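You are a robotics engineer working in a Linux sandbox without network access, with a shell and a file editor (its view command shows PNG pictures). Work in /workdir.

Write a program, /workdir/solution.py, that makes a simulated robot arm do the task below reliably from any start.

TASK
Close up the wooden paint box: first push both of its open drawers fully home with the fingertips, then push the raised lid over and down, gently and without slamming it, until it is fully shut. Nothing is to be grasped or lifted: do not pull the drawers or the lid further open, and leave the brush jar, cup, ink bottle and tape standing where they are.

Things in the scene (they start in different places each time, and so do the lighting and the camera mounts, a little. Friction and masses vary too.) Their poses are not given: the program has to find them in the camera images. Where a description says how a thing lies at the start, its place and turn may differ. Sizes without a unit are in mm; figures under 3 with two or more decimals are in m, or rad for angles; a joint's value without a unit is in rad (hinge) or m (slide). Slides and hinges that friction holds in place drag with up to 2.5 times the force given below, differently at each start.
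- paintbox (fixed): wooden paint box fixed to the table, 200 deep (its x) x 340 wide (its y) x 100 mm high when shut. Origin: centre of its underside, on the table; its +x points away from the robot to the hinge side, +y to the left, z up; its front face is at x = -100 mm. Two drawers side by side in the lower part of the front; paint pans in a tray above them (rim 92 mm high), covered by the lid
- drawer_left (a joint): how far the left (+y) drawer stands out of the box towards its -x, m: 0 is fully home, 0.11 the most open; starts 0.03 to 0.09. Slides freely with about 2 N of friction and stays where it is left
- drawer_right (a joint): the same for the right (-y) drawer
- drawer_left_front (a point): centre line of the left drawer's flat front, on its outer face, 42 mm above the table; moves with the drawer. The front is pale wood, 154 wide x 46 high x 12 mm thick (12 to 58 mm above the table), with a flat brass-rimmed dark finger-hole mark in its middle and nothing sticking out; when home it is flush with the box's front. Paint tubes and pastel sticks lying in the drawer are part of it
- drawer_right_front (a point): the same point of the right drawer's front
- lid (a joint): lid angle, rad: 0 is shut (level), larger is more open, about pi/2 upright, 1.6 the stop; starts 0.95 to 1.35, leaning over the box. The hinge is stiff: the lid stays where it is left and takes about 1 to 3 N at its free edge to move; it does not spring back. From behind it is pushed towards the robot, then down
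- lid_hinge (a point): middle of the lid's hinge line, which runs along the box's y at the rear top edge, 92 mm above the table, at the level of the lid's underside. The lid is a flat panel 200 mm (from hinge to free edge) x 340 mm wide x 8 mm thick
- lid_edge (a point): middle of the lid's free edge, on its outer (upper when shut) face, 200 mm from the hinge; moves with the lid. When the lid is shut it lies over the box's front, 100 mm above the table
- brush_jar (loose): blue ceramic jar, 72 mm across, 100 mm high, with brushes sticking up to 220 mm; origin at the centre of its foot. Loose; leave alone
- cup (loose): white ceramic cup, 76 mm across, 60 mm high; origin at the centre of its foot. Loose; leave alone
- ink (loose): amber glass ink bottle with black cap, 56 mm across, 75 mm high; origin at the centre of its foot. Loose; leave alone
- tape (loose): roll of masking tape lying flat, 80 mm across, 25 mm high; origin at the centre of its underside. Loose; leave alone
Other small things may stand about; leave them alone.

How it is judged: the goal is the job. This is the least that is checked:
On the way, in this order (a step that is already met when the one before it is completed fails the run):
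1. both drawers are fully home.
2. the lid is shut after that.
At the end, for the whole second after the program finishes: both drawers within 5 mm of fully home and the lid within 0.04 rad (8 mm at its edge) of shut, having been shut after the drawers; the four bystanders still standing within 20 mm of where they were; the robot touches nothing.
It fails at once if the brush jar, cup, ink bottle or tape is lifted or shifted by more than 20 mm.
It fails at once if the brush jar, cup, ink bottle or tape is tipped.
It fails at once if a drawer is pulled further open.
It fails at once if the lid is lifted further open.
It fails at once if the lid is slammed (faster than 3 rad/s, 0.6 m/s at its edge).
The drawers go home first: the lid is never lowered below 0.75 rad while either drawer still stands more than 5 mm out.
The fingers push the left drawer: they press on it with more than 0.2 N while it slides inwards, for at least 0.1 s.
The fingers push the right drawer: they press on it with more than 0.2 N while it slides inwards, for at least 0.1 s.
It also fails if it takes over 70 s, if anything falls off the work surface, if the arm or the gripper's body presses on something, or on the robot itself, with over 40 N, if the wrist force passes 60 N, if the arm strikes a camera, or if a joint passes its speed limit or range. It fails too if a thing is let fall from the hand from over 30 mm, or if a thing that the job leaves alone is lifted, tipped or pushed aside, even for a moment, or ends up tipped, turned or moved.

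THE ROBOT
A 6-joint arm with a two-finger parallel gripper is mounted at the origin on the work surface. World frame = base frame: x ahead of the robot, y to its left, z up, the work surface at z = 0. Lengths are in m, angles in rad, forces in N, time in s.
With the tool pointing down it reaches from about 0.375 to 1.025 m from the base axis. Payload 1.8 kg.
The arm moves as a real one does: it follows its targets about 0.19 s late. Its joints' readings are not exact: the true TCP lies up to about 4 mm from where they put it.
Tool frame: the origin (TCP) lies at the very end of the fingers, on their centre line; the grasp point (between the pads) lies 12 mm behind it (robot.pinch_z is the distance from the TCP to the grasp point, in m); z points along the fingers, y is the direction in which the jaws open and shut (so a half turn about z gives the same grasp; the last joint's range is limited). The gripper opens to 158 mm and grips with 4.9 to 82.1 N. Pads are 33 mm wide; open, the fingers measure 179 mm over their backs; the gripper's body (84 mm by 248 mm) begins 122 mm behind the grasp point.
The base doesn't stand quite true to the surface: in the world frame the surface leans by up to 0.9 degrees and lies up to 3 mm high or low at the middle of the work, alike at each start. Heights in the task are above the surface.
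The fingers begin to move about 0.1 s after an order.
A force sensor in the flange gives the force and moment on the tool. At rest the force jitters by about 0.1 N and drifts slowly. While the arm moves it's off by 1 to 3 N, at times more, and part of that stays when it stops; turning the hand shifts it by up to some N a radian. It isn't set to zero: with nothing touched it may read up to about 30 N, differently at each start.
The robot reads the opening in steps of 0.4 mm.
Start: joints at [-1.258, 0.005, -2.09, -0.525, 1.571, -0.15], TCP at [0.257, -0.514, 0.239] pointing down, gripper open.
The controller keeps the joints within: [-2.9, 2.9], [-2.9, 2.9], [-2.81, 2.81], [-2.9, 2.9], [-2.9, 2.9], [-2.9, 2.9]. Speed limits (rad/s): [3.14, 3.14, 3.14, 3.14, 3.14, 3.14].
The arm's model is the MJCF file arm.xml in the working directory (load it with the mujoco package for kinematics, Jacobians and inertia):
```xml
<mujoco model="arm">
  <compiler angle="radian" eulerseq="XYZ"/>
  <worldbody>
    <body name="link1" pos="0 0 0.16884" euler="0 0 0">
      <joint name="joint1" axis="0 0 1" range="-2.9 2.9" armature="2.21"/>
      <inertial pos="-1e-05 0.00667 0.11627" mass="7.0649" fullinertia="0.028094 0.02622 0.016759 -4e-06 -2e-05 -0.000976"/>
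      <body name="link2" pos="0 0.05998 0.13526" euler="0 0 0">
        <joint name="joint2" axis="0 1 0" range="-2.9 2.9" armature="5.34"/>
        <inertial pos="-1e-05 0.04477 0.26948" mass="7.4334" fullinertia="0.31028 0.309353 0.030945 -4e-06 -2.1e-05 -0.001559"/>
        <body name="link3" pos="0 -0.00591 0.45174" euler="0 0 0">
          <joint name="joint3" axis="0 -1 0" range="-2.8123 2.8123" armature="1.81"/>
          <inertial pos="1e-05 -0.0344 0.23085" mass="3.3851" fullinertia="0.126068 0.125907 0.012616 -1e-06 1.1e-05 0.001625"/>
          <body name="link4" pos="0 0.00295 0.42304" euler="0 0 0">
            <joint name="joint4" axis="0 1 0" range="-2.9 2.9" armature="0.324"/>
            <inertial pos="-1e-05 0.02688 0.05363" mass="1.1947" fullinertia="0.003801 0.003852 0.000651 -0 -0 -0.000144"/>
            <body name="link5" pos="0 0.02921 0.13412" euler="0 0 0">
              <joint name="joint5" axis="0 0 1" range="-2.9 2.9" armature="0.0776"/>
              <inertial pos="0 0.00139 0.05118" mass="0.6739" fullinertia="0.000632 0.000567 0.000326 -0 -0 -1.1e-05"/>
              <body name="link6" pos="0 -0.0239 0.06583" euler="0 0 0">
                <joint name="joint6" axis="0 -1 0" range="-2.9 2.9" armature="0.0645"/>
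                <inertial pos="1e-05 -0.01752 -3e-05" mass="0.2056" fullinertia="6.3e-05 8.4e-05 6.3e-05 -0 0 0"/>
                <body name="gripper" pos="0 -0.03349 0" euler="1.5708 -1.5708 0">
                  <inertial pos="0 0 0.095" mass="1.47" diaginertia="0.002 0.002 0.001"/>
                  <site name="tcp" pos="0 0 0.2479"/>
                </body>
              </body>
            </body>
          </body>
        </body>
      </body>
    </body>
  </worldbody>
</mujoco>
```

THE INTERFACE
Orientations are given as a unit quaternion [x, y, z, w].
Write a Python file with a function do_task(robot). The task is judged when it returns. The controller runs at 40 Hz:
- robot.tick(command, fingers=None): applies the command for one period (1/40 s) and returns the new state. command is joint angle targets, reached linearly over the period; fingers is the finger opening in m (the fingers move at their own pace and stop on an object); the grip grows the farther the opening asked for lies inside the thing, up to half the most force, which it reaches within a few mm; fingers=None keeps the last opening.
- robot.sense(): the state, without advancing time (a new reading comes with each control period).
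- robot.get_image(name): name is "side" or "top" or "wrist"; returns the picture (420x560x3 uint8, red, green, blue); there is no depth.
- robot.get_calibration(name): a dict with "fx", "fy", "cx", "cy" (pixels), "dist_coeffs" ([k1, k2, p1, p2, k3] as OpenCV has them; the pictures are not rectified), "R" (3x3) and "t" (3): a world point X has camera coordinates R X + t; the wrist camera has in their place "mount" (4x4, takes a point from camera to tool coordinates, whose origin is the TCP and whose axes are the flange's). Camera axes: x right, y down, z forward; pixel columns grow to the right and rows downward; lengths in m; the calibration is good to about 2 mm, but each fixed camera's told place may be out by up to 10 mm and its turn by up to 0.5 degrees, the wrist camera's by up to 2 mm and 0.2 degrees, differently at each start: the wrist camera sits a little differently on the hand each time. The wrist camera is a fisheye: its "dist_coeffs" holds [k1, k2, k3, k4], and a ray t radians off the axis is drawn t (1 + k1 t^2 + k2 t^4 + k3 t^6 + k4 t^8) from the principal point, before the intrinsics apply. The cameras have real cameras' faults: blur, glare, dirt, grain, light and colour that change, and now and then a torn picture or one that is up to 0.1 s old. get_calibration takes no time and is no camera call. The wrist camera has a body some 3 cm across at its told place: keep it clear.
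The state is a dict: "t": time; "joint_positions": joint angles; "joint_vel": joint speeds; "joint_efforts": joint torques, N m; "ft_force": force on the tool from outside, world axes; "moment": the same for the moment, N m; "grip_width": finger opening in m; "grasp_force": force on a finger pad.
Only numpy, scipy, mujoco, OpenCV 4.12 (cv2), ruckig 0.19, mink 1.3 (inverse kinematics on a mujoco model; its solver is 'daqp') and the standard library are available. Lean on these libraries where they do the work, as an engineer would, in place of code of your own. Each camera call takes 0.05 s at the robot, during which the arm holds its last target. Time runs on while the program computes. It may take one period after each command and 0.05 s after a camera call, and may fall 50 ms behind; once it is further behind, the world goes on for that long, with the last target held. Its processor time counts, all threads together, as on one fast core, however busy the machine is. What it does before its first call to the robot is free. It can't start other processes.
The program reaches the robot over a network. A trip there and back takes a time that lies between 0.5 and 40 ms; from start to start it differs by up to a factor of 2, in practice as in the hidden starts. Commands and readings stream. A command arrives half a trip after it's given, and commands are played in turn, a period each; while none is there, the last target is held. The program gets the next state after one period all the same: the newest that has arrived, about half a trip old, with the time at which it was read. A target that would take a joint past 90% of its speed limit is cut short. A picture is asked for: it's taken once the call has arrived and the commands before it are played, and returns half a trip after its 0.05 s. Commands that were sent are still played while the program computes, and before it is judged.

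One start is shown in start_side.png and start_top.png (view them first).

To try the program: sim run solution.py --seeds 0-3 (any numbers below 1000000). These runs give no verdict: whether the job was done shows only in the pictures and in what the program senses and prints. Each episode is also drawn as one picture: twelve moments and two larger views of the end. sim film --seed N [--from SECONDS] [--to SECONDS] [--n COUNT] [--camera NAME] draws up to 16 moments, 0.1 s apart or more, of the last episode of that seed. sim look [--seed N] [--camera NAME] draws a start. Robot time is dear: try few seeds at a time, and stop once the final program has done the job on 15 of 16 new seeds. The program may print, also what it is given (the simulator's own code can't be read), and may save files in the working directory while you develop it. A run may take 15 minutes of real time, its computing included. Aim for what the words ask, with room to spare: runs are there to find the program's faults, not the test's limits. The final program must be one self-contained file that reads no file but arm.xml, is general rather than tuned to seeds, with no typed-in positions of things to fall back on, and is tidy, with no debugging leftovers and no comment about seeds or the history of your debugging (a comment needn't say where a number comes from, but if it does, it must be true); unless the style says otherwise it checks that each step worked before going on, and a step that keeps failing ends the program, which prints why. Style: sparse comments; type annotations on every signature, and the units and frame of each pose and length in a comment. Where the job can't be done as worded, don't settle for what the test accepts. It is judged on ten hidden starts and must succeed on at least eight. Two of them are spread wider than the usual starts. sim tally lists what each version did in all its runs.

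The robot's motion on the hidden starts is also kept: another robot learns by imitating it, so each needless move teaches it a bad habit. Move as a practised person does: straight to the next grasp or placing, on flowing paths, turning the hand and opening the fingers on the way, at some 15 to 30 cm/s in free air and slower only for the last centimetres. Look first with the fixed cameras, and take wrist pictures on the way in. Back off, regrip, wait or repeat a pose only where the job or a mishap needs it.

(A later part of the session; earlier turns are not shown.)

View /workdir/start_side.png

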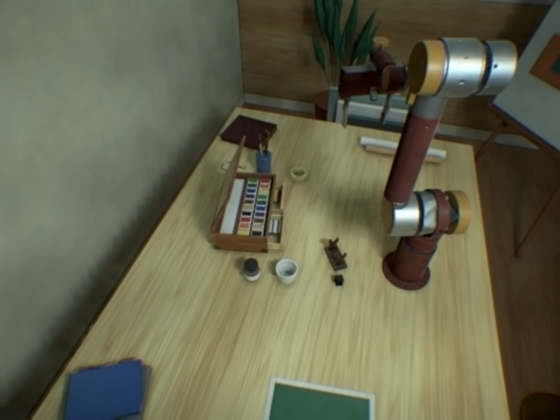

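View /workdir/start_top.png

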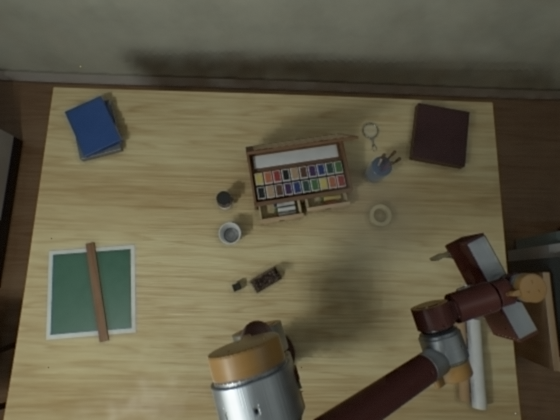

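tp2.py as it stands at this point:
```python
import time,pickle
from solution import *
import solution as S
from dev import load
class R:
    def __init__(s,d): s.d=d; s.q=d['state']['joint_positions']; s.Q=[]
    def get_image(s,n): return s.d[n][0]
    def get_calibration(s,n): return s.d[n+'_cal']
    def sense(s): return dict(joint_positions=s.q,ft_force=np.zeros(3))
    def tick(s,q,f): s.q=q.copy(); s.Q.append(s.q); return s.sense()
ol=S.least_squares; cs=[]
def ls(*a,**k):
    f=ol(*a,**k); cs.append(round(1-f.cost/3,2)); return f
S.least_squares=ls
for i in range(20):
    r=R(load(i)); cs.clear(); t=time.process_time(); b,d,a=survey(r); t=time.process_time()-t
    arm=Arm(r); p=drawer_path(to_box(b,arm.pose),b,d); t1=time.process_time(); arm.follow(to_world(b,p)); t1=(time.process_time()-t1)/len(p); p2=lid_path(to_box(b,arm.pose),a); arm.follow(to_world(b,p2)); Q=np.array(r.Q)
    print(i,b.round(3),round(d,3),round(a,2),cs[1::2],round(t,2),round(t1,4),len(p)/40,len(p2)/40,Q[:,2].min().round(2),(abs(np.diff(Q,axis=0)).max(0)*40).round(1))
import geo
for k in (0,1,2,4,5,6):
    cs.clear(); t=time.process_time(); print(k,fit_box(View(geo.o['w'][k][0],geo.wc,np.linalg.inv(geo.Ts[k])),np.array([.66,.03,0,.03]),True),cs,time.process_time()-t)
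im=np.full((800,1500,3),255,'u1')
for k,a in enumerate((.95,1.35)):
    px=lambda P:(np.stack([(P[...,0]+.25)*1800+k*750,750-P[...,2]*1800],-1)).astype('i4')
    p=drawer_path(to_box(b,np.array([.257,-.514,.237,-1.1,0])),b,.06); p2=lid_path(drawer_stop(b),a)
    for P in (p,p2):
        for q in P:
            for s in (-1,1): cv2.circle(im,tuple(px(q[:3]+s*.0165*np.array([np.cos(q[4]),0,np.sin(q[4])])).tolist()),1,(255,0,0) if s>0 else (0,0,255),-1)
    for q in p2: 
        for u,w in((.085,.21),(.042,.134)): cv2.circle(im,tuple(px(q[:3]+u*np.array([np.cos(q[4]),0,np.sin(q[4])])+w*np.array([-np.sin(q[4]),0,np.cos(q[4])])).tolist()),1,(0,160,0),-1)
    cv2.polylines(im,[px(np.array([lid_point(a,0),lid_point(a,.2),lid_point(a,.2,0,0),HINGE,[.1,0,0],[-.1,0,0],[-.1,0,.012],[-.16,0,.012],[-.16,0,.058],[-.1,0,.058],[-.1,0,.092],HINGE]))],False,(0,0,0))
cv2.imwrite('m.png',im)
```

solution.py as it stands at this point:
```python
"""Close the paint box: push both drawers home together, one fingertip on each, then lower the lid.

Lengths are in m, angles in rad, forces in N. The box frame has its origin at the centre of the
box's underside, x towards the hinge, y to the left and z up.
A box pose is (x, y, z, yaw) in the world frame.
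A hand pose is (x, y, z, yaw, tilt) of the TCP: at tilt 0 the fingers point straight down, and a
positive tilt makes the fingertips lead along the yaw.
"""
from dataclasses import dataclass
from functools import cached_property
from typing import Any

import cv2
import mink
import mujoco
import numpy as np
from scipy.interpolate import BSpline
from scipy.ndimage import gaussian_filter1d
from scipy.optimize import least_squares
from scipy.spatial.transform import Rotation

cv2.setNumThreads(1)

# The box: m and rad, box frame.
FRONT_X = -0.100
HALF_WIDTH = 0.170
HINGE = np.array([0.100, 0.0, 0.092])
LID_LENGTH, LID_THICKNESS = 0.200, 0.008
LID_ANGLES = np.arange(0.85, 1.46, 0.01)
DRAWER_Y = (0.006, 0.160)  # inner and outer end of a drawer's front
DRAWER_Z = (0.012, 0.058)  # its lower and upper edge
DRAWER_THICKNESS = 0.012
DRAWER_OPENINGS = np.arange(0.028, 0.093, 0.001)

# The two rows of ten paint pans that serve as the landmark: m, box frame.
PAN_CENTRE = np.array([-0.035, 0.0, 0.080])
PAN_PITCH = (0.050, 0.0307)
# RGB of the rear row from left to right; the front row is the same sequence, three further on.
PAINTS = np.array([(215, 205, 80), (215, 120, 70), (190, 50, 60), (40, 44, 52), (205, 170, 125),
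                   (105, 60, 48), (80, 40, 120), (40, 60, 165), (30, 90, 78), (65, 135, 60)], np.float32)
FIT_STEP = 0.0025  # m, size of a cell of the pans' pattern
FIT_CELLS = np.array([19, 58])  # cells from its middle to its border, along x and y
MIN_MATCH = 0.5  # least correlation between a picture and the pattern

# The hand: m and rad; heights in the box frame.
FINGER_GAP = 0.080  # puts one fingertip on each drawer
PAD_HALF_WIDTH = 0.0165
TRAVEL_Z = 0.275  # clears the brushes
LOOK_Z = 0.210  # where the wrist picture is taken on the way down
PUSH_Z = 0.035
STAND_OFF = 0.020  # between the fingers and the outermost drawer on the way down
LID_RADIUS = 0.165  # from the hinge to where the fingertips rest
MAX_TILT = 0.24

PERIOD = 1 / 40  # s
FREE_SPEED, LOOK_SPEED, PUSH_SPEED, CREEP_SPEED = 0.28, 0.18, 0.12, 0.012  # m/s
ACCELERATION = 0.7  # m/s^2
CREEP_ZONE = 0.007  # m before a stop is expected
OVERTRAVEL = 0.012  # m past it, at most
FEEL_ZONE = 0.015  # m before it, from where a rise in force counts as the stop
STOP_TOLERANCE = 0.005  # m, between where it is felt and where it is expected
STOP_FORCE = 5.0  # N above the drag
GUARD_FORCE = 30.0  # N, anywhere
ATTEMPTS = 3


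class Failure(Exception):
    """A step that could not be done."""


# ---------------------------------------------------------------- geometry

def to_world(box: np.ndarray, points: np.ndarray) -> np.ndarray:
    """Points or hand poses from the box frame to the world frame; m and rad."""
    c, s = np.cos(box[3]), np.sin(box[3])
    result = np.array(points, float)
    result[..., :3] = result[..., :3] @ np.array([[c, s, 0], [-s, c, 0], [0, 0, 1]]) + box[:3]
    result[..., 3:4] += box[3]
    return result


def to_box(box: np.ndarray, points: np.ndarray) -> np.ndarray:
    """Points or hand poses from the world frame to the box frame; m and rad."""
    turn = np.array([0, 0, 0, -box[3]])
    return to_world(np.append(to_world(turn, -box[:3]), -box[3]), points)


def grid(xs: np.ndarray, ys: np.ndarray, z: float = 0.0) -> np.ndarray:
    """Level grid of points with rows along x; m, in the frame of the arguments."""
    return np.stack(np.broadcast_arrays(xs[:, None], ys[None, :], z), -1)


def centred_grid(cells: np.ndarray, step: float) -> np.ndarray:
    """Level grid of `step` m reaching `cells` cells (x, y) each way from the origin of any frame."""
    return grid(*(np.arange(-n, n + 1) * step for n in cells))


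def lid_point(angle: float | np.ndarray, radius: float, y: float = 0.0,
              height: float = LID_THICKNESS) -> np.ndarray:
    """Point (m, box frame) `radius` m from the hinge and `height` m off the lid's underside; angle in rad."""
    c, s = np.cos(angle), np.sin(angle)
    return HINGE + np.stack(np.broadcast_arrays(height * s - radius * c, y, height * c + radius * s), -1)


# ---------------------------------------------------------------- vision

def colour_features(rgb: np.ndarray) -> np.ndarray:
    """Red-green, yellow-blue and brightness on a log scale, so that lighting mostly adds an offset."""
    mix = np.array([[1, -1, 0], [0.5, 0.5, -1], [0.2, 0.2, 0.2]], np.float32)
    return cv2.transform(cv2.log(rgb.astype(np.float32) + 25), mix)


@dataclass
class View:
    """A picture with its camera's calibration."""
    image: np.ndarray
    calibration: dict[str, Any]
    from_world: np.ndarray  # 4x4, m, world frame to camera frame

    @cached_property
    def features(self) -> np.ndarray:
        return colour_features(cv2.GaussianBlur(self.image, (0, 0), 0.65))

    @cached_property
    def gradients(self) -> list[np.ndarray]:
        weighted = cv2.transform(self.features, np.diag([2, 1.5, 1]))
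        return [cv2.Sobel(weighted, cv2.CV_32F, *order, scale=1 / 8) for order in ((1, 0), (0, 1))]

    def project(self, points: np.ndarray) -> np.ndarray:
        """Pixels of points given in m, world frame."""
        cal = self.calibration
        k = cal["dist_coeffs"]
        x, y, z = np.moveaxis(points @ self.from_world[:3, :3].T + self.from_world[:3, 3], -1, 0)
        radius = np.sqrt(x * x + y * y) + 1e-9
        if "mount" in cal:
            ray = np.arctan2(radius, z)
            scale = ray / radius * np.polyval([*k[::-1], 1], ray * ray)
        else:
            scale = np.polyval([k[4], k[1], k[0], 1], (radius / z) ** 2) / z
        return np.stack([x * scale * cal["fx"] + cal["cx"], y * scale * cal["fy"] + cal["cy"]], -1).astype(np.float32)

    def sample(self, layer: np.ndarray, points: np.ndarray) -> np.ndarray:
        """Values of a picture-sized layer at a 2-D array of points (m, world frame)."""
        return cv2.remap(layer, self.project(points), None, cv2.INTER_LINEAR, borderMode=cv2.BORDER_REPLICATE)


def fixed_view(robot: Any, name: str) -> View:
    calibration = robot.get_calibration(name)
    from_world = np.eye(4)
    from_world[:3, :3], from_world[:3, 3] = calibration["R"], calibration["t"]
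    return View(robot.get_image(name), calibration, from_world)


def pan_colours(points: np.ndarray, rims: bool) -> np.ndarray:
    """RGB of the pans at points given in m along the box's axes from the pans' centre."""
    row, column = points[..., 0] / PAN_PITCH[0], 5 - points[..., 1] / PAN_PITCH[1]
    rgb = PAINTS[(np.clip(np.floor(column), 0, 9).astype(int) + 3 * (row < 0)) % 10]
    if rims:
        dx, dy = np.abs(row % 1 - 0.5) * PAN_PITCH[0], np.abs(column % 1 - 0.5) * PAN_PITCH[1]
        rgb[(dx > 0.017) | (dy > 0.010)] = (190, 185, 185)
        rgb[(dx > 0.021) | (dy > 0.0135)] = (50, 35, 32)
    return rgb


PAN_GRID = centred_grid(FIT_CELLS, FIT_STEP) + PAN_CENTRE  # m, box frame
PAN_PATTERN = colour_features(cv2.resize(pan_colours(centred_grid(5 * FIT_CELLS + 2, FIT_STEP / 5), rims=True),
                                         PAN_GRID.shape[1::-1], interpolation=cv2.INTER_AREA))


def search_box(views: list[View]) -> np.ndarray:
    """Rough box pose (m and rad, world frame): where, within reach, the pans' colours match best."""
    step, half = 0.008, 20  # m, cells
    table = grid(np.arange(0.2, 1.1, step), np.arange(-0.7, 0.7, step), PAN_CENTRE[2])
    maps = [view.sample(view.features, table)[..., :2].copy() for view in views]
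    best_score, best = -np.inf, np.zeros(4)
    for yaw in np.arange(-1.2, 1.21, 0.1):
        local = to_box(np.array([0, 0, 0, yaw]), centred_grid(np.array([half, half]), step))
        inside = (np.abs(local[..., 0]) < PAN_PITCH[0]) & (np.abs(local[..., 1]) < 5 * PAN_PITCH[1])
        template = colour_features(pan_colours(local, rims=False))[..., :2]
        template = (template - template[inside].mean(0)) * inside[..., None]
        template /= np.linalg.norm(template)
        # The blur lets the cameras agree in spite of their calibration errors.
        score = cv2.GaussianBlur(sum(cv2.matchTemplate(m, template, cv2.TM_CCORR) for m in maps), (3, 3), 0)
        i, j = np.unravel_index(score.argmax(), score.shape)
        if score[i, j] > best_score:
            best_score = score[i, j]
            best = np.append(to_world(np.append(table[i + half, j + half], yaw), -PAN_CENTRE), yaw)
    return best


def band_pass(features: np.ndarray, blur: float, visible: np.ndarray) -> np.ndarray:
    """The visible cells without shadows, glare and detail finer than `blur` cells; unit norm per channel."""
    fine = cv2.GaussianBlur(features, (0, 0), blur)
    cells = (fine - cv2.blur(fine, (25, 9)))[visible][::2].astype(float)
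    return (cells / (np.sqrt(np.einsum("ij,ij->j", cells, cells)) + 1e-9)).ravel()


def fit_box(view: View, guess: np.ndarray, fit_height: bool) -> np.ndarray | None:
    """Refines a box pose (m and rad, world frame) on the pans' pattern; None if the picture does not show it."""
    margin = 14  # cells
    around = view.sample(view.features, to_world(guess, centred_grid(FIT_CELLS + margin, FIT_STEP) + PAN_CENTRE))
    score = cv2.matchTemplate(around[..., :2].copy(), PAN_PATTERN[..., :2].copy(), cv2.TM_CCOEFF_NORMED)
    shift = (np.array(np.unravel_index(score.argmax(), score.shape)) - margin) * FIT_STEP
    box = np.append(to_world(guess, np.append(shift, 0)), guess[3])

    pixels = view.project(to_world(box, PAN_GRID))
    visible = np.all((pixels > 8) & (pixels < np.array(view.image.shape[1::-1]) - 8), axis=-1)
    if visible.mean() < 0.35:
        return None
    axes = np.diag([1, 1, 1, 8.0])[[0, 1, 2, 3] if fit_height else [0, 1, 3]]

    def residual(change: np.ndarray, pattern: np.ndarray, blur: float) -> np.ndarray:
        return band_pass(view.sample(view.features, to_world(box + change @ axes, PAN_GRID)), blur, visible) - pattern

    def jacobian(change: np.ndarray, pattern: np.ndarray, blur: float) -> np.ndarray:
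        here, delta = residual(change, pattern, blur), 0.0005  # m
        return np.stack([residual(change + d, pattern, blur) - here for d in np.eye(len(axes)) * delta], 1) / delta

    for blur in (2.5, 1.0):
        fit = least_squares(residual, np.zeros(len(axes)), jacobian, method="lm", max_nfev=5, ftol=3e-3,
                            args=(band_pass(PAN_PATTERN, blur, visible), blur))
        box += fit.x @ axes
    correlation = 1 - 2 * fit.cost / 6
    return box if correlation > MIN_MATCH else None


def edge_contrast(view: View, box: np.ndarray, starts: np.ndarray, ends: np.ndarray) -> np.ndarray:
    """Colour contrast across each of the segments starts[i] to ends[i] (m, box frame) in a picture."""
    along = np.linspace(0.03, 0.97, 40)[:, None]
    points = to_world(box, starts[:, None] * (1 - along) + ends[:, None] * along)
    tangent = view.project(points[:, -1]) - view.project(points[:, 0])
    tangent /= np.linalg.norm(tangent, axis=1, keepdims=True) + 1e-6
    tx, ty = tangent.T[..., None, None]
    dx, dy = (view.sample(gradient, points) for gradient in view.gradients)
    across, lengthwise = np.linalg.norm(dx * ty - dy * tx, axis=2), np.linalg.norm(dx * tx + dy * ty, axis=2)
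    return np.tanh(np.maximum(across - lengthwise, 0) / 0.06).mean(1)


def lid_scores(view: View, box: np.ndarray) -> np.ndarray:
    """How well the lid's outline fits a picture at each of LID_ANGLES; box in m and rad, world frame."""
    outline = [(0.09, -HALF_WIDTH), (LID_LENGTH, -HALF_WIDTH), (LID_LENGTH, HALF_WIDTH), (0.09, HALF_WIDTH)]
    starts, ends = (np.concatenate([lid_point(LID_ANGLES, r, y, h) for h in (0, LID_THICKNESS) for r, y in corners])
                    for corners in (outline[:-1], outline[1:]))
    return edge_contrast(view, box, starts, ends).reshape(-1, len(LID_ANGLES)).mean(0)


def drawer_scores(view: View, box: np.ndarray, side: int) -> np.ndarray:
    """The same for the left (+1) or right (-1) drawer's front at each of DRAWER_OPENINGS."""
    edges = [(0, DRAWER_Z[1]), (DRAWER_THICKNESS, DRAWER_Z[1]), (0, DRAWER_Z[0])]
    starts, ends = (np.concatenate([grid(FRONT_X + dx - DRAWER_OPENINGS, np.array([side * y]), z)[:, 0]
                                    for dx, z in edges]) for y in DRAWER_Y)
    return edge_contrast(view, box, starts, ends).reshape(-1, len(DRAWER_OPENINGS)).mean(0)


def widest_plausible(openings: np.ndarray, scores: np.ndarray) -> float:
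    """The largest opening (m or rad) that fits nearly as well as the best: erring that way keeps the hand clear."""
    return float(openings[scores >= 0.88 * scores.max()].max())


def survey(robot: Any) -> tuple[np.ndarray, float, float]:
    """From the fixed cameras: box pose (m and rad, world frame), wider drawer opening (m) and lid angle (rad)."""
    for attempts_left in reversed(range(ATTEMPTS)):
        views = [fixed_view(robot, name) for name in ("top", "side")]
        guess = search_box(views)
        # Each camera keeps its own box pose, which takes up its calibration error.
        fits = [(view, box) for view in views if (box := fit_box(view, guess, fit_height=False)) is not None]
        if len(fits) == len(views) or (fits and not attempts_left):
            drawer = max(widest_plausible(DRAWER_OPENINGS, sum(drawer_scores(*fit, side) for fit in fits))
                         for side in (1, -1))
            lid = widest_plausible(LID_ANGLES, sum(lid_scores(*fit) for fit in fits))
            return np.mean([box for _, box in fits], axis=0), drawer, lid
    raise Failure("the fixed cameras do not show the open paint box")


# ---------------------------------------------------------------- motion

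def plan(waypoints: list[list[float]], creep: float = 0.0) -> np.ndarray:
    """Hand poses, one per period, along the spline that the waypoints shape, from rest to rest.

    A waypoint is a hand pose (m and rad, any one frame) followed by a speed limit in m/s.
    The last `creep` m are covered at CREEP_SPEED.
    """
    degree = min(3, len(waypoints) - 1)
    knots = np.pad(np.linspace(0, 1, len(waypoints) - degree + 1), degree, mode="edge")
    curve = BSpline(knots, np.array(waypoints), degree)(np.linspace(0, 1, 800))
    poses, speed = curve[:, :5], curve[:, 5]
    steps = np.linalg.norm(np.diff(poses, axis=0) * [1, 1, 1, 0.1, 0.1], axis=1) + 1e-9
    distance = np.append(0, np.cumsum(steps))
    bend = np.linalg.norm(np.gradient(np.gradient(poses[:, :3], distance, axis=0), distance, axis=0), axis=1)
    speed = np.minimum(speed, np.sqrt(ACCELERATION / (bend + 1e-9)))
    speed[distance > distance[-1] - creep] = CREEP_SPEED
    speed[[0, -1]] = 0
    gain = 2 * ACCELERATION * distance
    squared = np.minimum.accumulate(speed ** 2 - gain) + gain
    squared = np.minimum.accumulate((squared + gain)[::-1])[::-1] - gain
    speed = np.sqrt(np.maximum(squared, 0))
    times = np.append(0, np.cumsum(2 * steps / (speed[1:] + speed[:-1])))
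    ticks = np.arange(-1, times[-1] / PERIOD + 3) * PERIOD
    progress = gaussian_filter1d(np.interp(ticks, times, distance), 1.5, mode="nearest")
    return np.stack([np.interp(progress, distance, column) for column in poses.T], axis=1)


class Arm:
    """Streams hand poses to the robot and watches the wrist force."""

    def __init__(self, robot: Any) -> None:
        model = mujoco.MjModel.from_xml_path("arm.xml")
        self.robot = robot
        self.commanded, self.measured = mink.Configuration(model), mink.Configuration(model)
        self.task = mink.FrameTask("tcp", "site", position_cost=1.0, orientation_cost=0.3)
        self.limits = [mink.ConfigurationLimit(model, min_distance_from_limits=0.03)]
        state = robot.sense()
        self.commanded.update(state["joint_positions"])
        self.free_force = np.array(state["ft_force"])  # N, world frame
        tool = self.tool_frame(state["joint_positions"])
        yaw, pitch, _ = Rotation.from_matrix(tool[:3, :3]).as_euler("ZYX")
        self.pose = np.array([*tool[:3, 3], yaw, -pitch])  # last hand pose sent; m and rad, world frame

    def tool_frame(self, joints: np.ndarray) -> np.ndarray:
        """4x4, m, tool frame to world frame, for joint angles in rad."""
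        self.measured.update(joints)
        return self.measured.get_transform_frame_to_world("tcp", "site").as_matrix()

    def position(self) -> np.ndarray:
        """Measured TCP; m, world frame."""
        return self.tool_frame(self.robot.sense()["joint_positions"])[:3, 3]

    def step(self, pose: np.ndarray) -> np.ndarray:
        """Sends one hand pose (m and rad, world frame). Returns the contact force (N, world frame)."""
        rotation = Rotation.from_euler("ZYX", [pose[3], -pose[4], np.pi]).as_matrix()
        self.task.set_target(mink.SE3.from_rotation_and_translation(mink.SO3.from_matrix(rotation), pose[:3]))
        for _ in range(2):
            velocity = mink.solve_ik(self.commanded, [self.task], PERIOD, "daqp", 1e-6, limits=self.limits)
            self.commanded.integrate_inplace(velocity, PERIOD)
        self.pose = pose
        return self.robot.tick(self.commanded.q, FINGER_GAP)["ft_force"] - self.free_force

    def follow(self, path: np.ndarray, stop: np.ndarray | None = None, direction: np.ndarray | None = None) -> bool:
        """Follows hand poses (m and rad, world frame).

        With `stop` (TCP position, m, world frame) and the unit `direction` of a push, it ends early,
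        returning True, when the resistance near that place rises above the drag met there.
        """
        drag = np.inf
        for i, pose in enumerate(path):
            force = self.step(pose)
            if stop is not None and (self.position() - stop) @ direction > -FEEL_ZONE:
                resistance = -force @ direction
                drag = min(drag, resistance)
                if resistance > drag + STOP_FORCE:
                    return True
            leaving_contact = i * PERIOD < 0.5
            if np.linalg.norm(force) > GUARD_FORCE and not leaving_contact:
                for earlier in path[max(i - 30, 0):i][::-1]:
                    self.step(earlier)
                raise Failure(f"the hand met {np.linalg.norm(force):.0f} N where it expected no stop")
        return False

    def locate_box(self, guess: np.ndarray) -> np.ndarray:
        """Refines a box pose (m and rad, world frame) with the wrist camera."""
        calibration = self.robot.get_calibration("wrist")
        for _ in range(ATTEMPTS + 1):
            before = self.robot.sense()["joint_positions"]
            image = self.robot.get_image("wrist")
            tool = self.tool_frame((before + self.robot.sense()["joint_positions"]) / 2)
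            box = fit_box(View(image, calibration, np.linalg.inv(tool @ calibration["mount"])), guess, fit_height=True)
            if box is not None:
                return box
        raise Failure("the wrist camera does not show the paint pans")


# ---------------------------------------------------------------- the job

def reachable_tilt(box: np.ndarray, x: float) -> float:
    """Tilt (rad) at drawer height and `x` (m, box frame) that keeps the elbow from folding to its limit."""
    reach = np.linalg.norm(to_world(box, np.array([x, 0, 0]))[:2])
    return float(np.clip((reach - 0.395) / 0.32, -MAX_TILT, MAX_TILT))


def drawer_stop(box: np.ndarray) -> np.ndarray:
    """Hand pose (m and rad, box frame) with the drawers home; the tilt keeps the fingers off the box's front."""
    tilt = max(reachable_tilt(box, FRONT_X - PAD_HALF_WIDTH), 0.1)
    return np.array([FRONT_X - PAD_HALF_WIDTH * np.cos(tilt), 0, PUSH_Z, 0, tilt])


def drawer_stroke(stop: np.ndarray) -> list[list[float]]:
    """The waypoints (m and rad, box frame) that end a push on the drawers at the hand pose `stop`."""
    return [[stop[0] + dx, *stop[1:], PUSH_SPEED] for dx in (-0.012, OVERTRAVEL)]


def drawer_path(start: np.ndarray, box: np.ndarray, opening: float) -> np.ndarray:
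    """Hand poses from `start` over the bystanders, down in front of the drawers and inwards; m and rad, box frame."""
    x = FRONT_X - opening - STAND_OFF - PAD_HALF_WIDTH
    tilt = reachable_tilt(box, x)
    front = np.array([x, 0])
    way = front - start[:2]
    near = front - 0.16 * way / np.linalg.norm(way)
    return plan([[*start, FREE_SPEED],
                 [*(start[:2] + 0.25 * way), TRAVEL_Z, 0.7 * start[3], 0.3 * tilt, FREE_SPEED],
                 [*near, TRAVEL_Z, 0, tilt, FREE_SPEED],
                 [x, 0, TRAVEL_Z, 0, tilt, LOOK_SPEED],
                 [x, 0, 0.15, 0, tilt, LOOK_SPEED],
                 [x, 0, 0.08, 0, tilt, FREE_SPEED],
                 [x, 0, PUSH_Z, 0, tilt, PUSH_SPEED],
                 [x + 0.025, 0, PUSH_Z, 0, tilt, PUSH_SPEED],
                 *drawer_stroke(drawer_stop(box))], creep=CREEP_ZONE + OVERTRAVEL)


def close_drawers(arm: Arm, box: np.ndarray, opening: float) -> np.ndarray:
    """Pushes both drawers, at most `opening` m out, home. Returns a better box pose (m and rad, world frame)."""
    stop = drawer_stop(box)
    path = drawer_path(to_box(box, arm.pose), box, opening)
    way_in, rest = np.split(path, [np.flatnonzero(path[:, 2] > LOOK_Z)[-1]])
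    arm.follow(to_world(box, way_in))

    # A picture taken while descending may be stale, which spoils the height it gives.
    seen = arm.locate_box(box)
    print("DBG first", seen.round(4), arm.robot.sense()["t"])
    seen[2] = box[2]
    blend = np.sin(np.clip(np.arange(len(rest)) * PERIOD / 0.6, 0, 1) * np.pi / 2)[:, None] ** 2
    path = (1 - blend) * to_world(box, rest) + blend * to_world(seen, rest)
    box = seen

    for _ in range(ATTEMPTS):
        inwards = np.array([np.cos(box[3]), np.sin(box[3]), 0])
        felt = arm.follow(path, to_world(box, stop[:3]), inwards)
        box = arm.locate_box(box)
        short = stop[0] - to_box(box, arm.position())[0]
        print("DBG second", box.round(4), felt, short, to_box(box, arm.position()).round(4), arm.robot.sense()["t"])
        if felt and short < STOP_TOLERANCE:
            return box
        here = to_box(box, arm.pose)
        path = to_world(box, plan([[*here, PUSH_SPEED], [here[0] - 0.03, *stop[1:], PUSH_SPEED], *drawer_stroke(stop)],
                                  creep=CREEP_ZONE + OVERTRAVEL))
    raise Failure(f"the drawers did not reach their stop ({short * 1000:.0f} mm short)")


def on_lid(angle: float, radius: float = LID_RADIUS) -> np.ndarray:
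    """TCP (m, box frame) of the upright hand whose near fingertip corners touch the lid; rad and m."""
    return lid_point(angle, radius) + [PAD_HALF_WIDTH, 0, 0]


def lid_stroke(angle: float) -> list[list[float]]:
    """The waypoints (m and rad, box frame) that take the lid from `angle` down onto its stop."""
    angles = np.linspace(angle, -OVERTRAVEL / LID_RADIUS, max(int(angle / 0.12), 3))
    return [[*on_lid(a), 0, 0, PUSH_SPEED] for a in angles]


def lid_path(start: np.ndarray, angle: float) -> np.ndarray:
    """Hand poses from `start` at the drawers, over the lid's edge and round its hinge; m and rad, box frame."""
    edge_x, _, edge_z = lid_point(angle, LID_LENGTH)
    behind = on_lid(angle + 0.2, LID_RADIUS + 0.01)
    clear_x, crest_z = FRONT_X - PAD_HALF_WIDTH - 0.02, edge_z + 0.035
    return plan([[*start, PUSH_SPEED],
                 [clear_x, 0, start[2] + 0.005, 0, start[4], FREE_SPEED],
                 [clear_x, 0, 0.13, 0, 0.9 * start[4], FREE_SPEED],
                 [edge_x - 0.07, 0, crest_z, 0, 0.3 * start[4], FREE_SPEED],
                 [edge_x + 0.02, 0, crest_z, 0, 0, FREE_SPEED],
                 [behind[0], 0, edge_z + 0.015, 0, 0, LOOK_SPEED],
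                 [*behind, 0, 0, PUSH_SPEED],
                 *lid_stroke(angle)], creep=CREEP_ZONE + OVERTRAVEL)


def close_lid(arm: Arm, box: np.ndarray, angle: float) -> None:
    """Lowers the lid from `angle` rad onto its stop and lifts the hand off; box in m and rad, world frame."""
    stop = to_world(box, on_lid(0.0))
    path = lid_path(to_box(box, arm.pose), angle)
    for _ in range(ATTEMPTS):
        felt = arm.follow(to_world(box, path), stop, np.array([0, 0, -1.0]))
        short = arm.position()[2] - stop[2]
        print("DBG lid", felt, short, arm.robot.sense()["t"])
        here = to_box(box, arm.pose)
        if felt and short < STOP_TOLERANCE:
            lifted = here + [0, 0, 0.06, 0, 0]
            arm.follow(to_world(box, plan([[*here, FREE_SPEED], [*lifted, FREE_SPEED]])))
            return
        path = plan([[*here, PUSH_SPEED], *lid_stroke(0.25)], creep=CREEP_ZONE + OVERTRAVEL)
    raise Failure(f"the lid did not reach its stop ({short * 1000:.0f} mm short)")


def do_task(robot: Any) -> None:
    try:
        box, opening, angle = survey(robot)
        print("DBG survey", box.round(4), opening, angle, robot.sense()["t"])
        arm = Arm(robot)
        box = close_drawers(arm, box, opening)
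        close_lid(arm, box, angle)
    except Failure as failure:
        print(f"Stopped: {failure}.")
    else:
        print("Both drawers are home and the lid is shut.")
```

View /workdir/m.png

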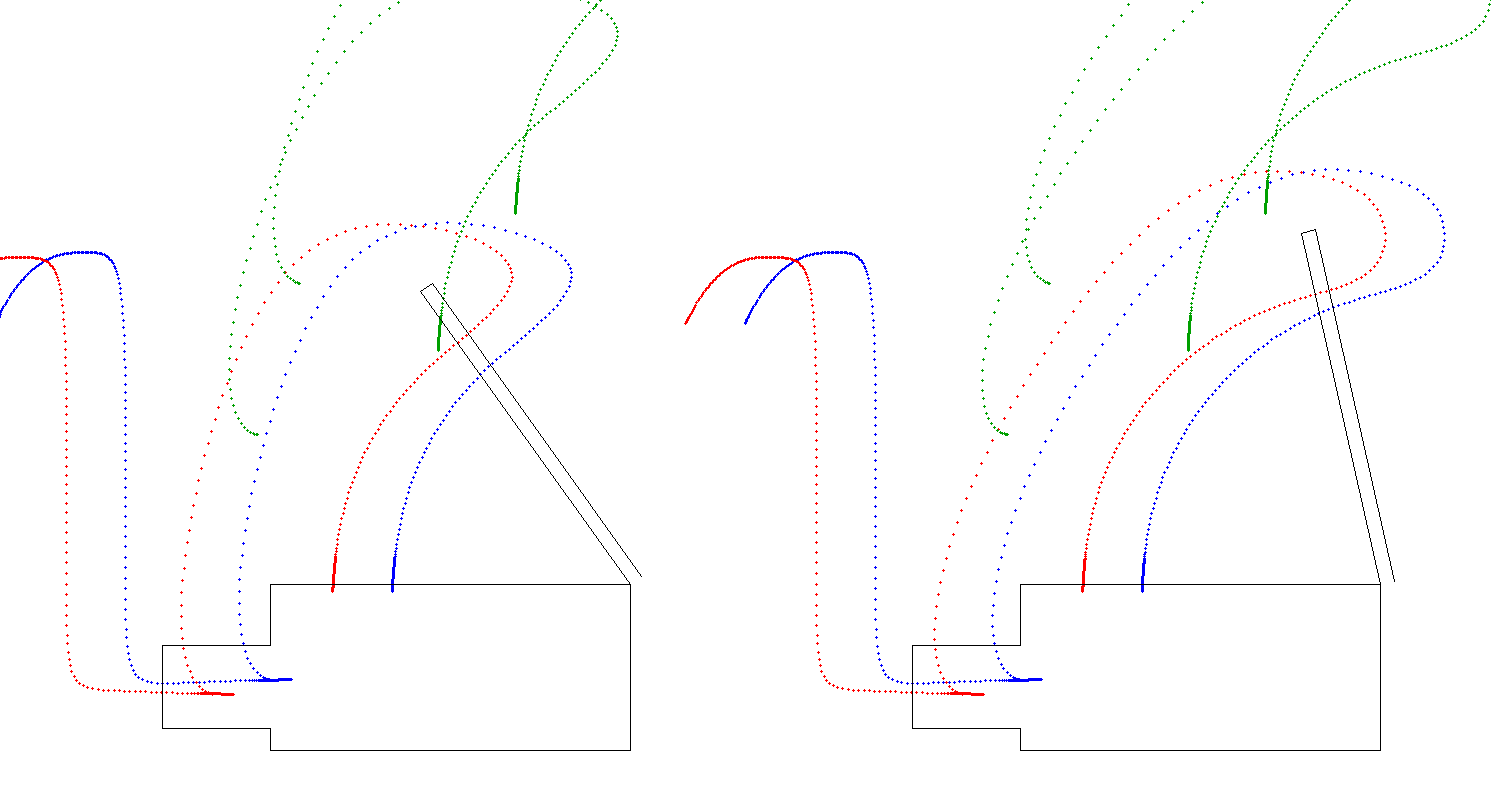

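```bash
cd /workdir; python - <<'E'
s=open('solution.py').read()
a=s.index("    def residual(change"); b=s.index("def edge_contrast")
s=s[:a]+'''    def seen(pose: np.ndarray, blur: float) -> np.ndarray:
        return band_pass(view.sample(view.features, to_world(pose, PAN_GRID)), blur, visible)

    for blur in (2.5, 1.0):
        pattern, here = band_pass(PAN_PATTERN, blur, visible), seen(box, blur)
        jacobian = np.stack([seen(box + nudge, blur) - here for nudge in nudges])
        for _ in range(4):
            box += np.linalg.solve(jacobian @ jacobian.T, jacobian @ (pattern - here)) @ nudges
            here = seen(box, blur)
    correlation = np.mean(here * pattern) / np.mean(pattern ** 2)
    return box if correlation > MIN_MATCH else None


'''+s[b:]
s=s.replace("    axes = np.diag([1, 1, 1, 8.0])[[0, 1, 2, 3] if fit_height else [0, 1, 3]]\n","    nudges = np.diag([0.0005, 0.0005, 0.001, 0.004])[[0, 1, 2, 3] if fit_height else [0, 1, 3]]  # m and rad\n")
s=s.replace("from scipy.optimize import least_squares\n","")
s=s.replace("    return box if corr","    print('DBG corr',round(correlation,2))\n    return box if corr")
open('solution.py','w').write(s)
t=open('tp2.py').read()
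t=t.replace("ol=S.least_squares; cs=[]","ol=None; cs=[]")
open('tp2.py','w').write(t)
E
python tp2.py | cut -c1-90 | paste - - - | head -30
```

```text
DBG corr 0.73	DBG corr 0.71	0 [ 0.604 -0.028  0.     0.01 ] 0.072 1.2 [] 0.34 0.0009 5.775 5.775 -2.7 [0.6 1.3 1.  1.7
DBG corr 0.77	DBG corr 0.72	1 [ 0.623 -0.028  0.    -0.163] 0.09 1.1 [] 0.33 0.0009 6.05 5.55 -2.7 [0.6 1.2 0.9 1.6 0.
DBG corr 0.76	DBG corr 0.67	2 [ 0.627 -0.002  0.     0.199] 0.092 1.34 [] 0.33 0.0009 5.85 6.0 -2.7 [0.6 1.1 1.  1.5 0
DBG corr 0.79	DBG corr 0.67	3 [ 0.619 -0.013  0.    -0.209] 0.054 1.31 [] 0.33 0.0009 5.825 5.975 -2.7 [0.6 1.2 1.  1.
DBG corr 0.78	DBG corr 0.65	4 [ 0.591  0.019  0.    -0.122] 0.08 1.17 [] 0.32 0.0009 6.1 5.7 -2.71 [0.7 1.4 0.9 1.8 0.
DBG corr 0.74	DBG corr 0.75	5 [0.594 0.201 0.    0.356] 0.086 1.23 [] 0.34 0.0008 6.425 5.8 -2.7 [0.7 1.2 1.  1.5 0.1 
DBG corr 0.78	DBG corr 0.71	6 [ 0.627 -0.021  0.    -0.182] 0.063 1.26 [] 0.32 0.0009 5.85 5.9 -2.7 [0.6 1.1 1.  1.5 0
DBG corr 0.79	DBG corr 0.73	7 [ 0.645  0.079  0.    -0.366] 0.071 1.0 [] 0.33 0.0009 6.4 5.375 -2.64 [0.8 1.  0.8 1.3 
DBG corr 0.78	DBG corr 0.72	8 [0.606 0.077 0.    0.225] 0.056 0.99 [] 0.32 0.0009 5.875 5.35 -2.7 [0.6 1.3 0.9 1.7 0.1
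DBG corr 0.77	DBG corr 0.71	9 [0.655 0.027 0.    0.047] 0.092 1.3 [] 0.32 0.0008 6.125 5.95 -2.7 [0.6 1.1 1.  1.4 0.  
DBG corr 0.78	DBG corr 0.73	10 [ 0.608  0.027  0.    -0.552] 0.067 1.09 [] 0.32 0.0009 6.25 5.5 -2.65 [0.8 1.  0.8 1.4
DBG corr 0.78	DBG corr 0.7	11 [0.636 0.007 0.    0.12 ] 0.092 1.19 [] 0.32 0.0009 5.95 5.75 -2.7 [0.6 1.1 1.  1.5 0.1
DBG corr 0.77	DBG corr 0.7	12 [0.622 0.073 0.    0.058] 0.09 1.0 [] 0.32 0.0009 6.25 5.375 -2.7 [0.7 1.2 0.9 1.6 0.  
DBG corr 0.74	DBG corr 0.76	13 [0.559 0.218 0.    0.223] 0.092 1.24 [] 0.35 0.0009 6.575 5.825 -2.69 [0.8 1.3 1.  1.7 
DBG corr 0.78	DBG corr 0.72	14 [0.622 0.024 0.    0.06 ] 0.066 1.22 [] 0.33 0.0009 5.9 5.775 -2.7 [0.6 1.2 1.  1.6 0.1
DBG corr 0.77	DBG corr 0.75	15 [ 0.616  0.16   0.    -0.435] 0.091 1.26 [] 0.32 0.0009 6.9 5.9 -2.59 [0.9 0.9 0.8 1.2 
DBG corr 0.75	DBG corr 0.67	16 [0.626 0.028 0.    0.052] 0.059 1.12 [] 0.27 0.0006 5.85 5.6 -2.7 [0.6 1.2 1.  1.6 0.1 
DBG corr 0.8	DBG corr 0.64	17 [ 0.621 -0.159  0.    -0.316] 0.069 1.31 [] 0.23 0.0005 5.5 5.975 -2.7 [0.6 1.1 1.  1.5
DBG corr 0.79	DBG corr 0.71	18 [ 0.639 -0.023  0.    -0.443] 0.079 1.27 [] 0.23 0.0005 6.175 5.925 -2.68 [0.7 1.1 0.9 
DBG corr 0.79	DBG corr 0.73	19 [ 0.609  0.076  0.    -0.134] 0.08 1.32 [] 0.22 0.0008 6.3 6.0 -2.7 [0.7 1.2 1.  1.6 0.
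DBG corr 0.94	0 [0.64974642 0.01382558 0.00209645 0.04267544] [] 0.040385645000000636	DBG corr 0.94
1 [0.64981302 0.01469825 0.00086822 0.04322936] [] 0.04347274600000084	DBG corr 0.92	2 [ 6.49140170e-01  1.36860699e-02 -2.20530910e-04  4.35147679e-02] [] 0.03848337600000207
DBG corr 0.89	4 [6.48938418e-01 1.48054666e-02 6.15077049e-04 4.19408699e-02] [] 0.04662182900000289	DBG corr 0.89
5 [6.49232001e-01 1.48483370e-02 4.68248116e-04 4.21277693e-02] [] 0.04707920699999946	DBG corr 0.93	6 [6.49973673e-01 1.42628090e-02 1.37705323e-04 4.31645151e-02] [] 0.04177458200000217
```

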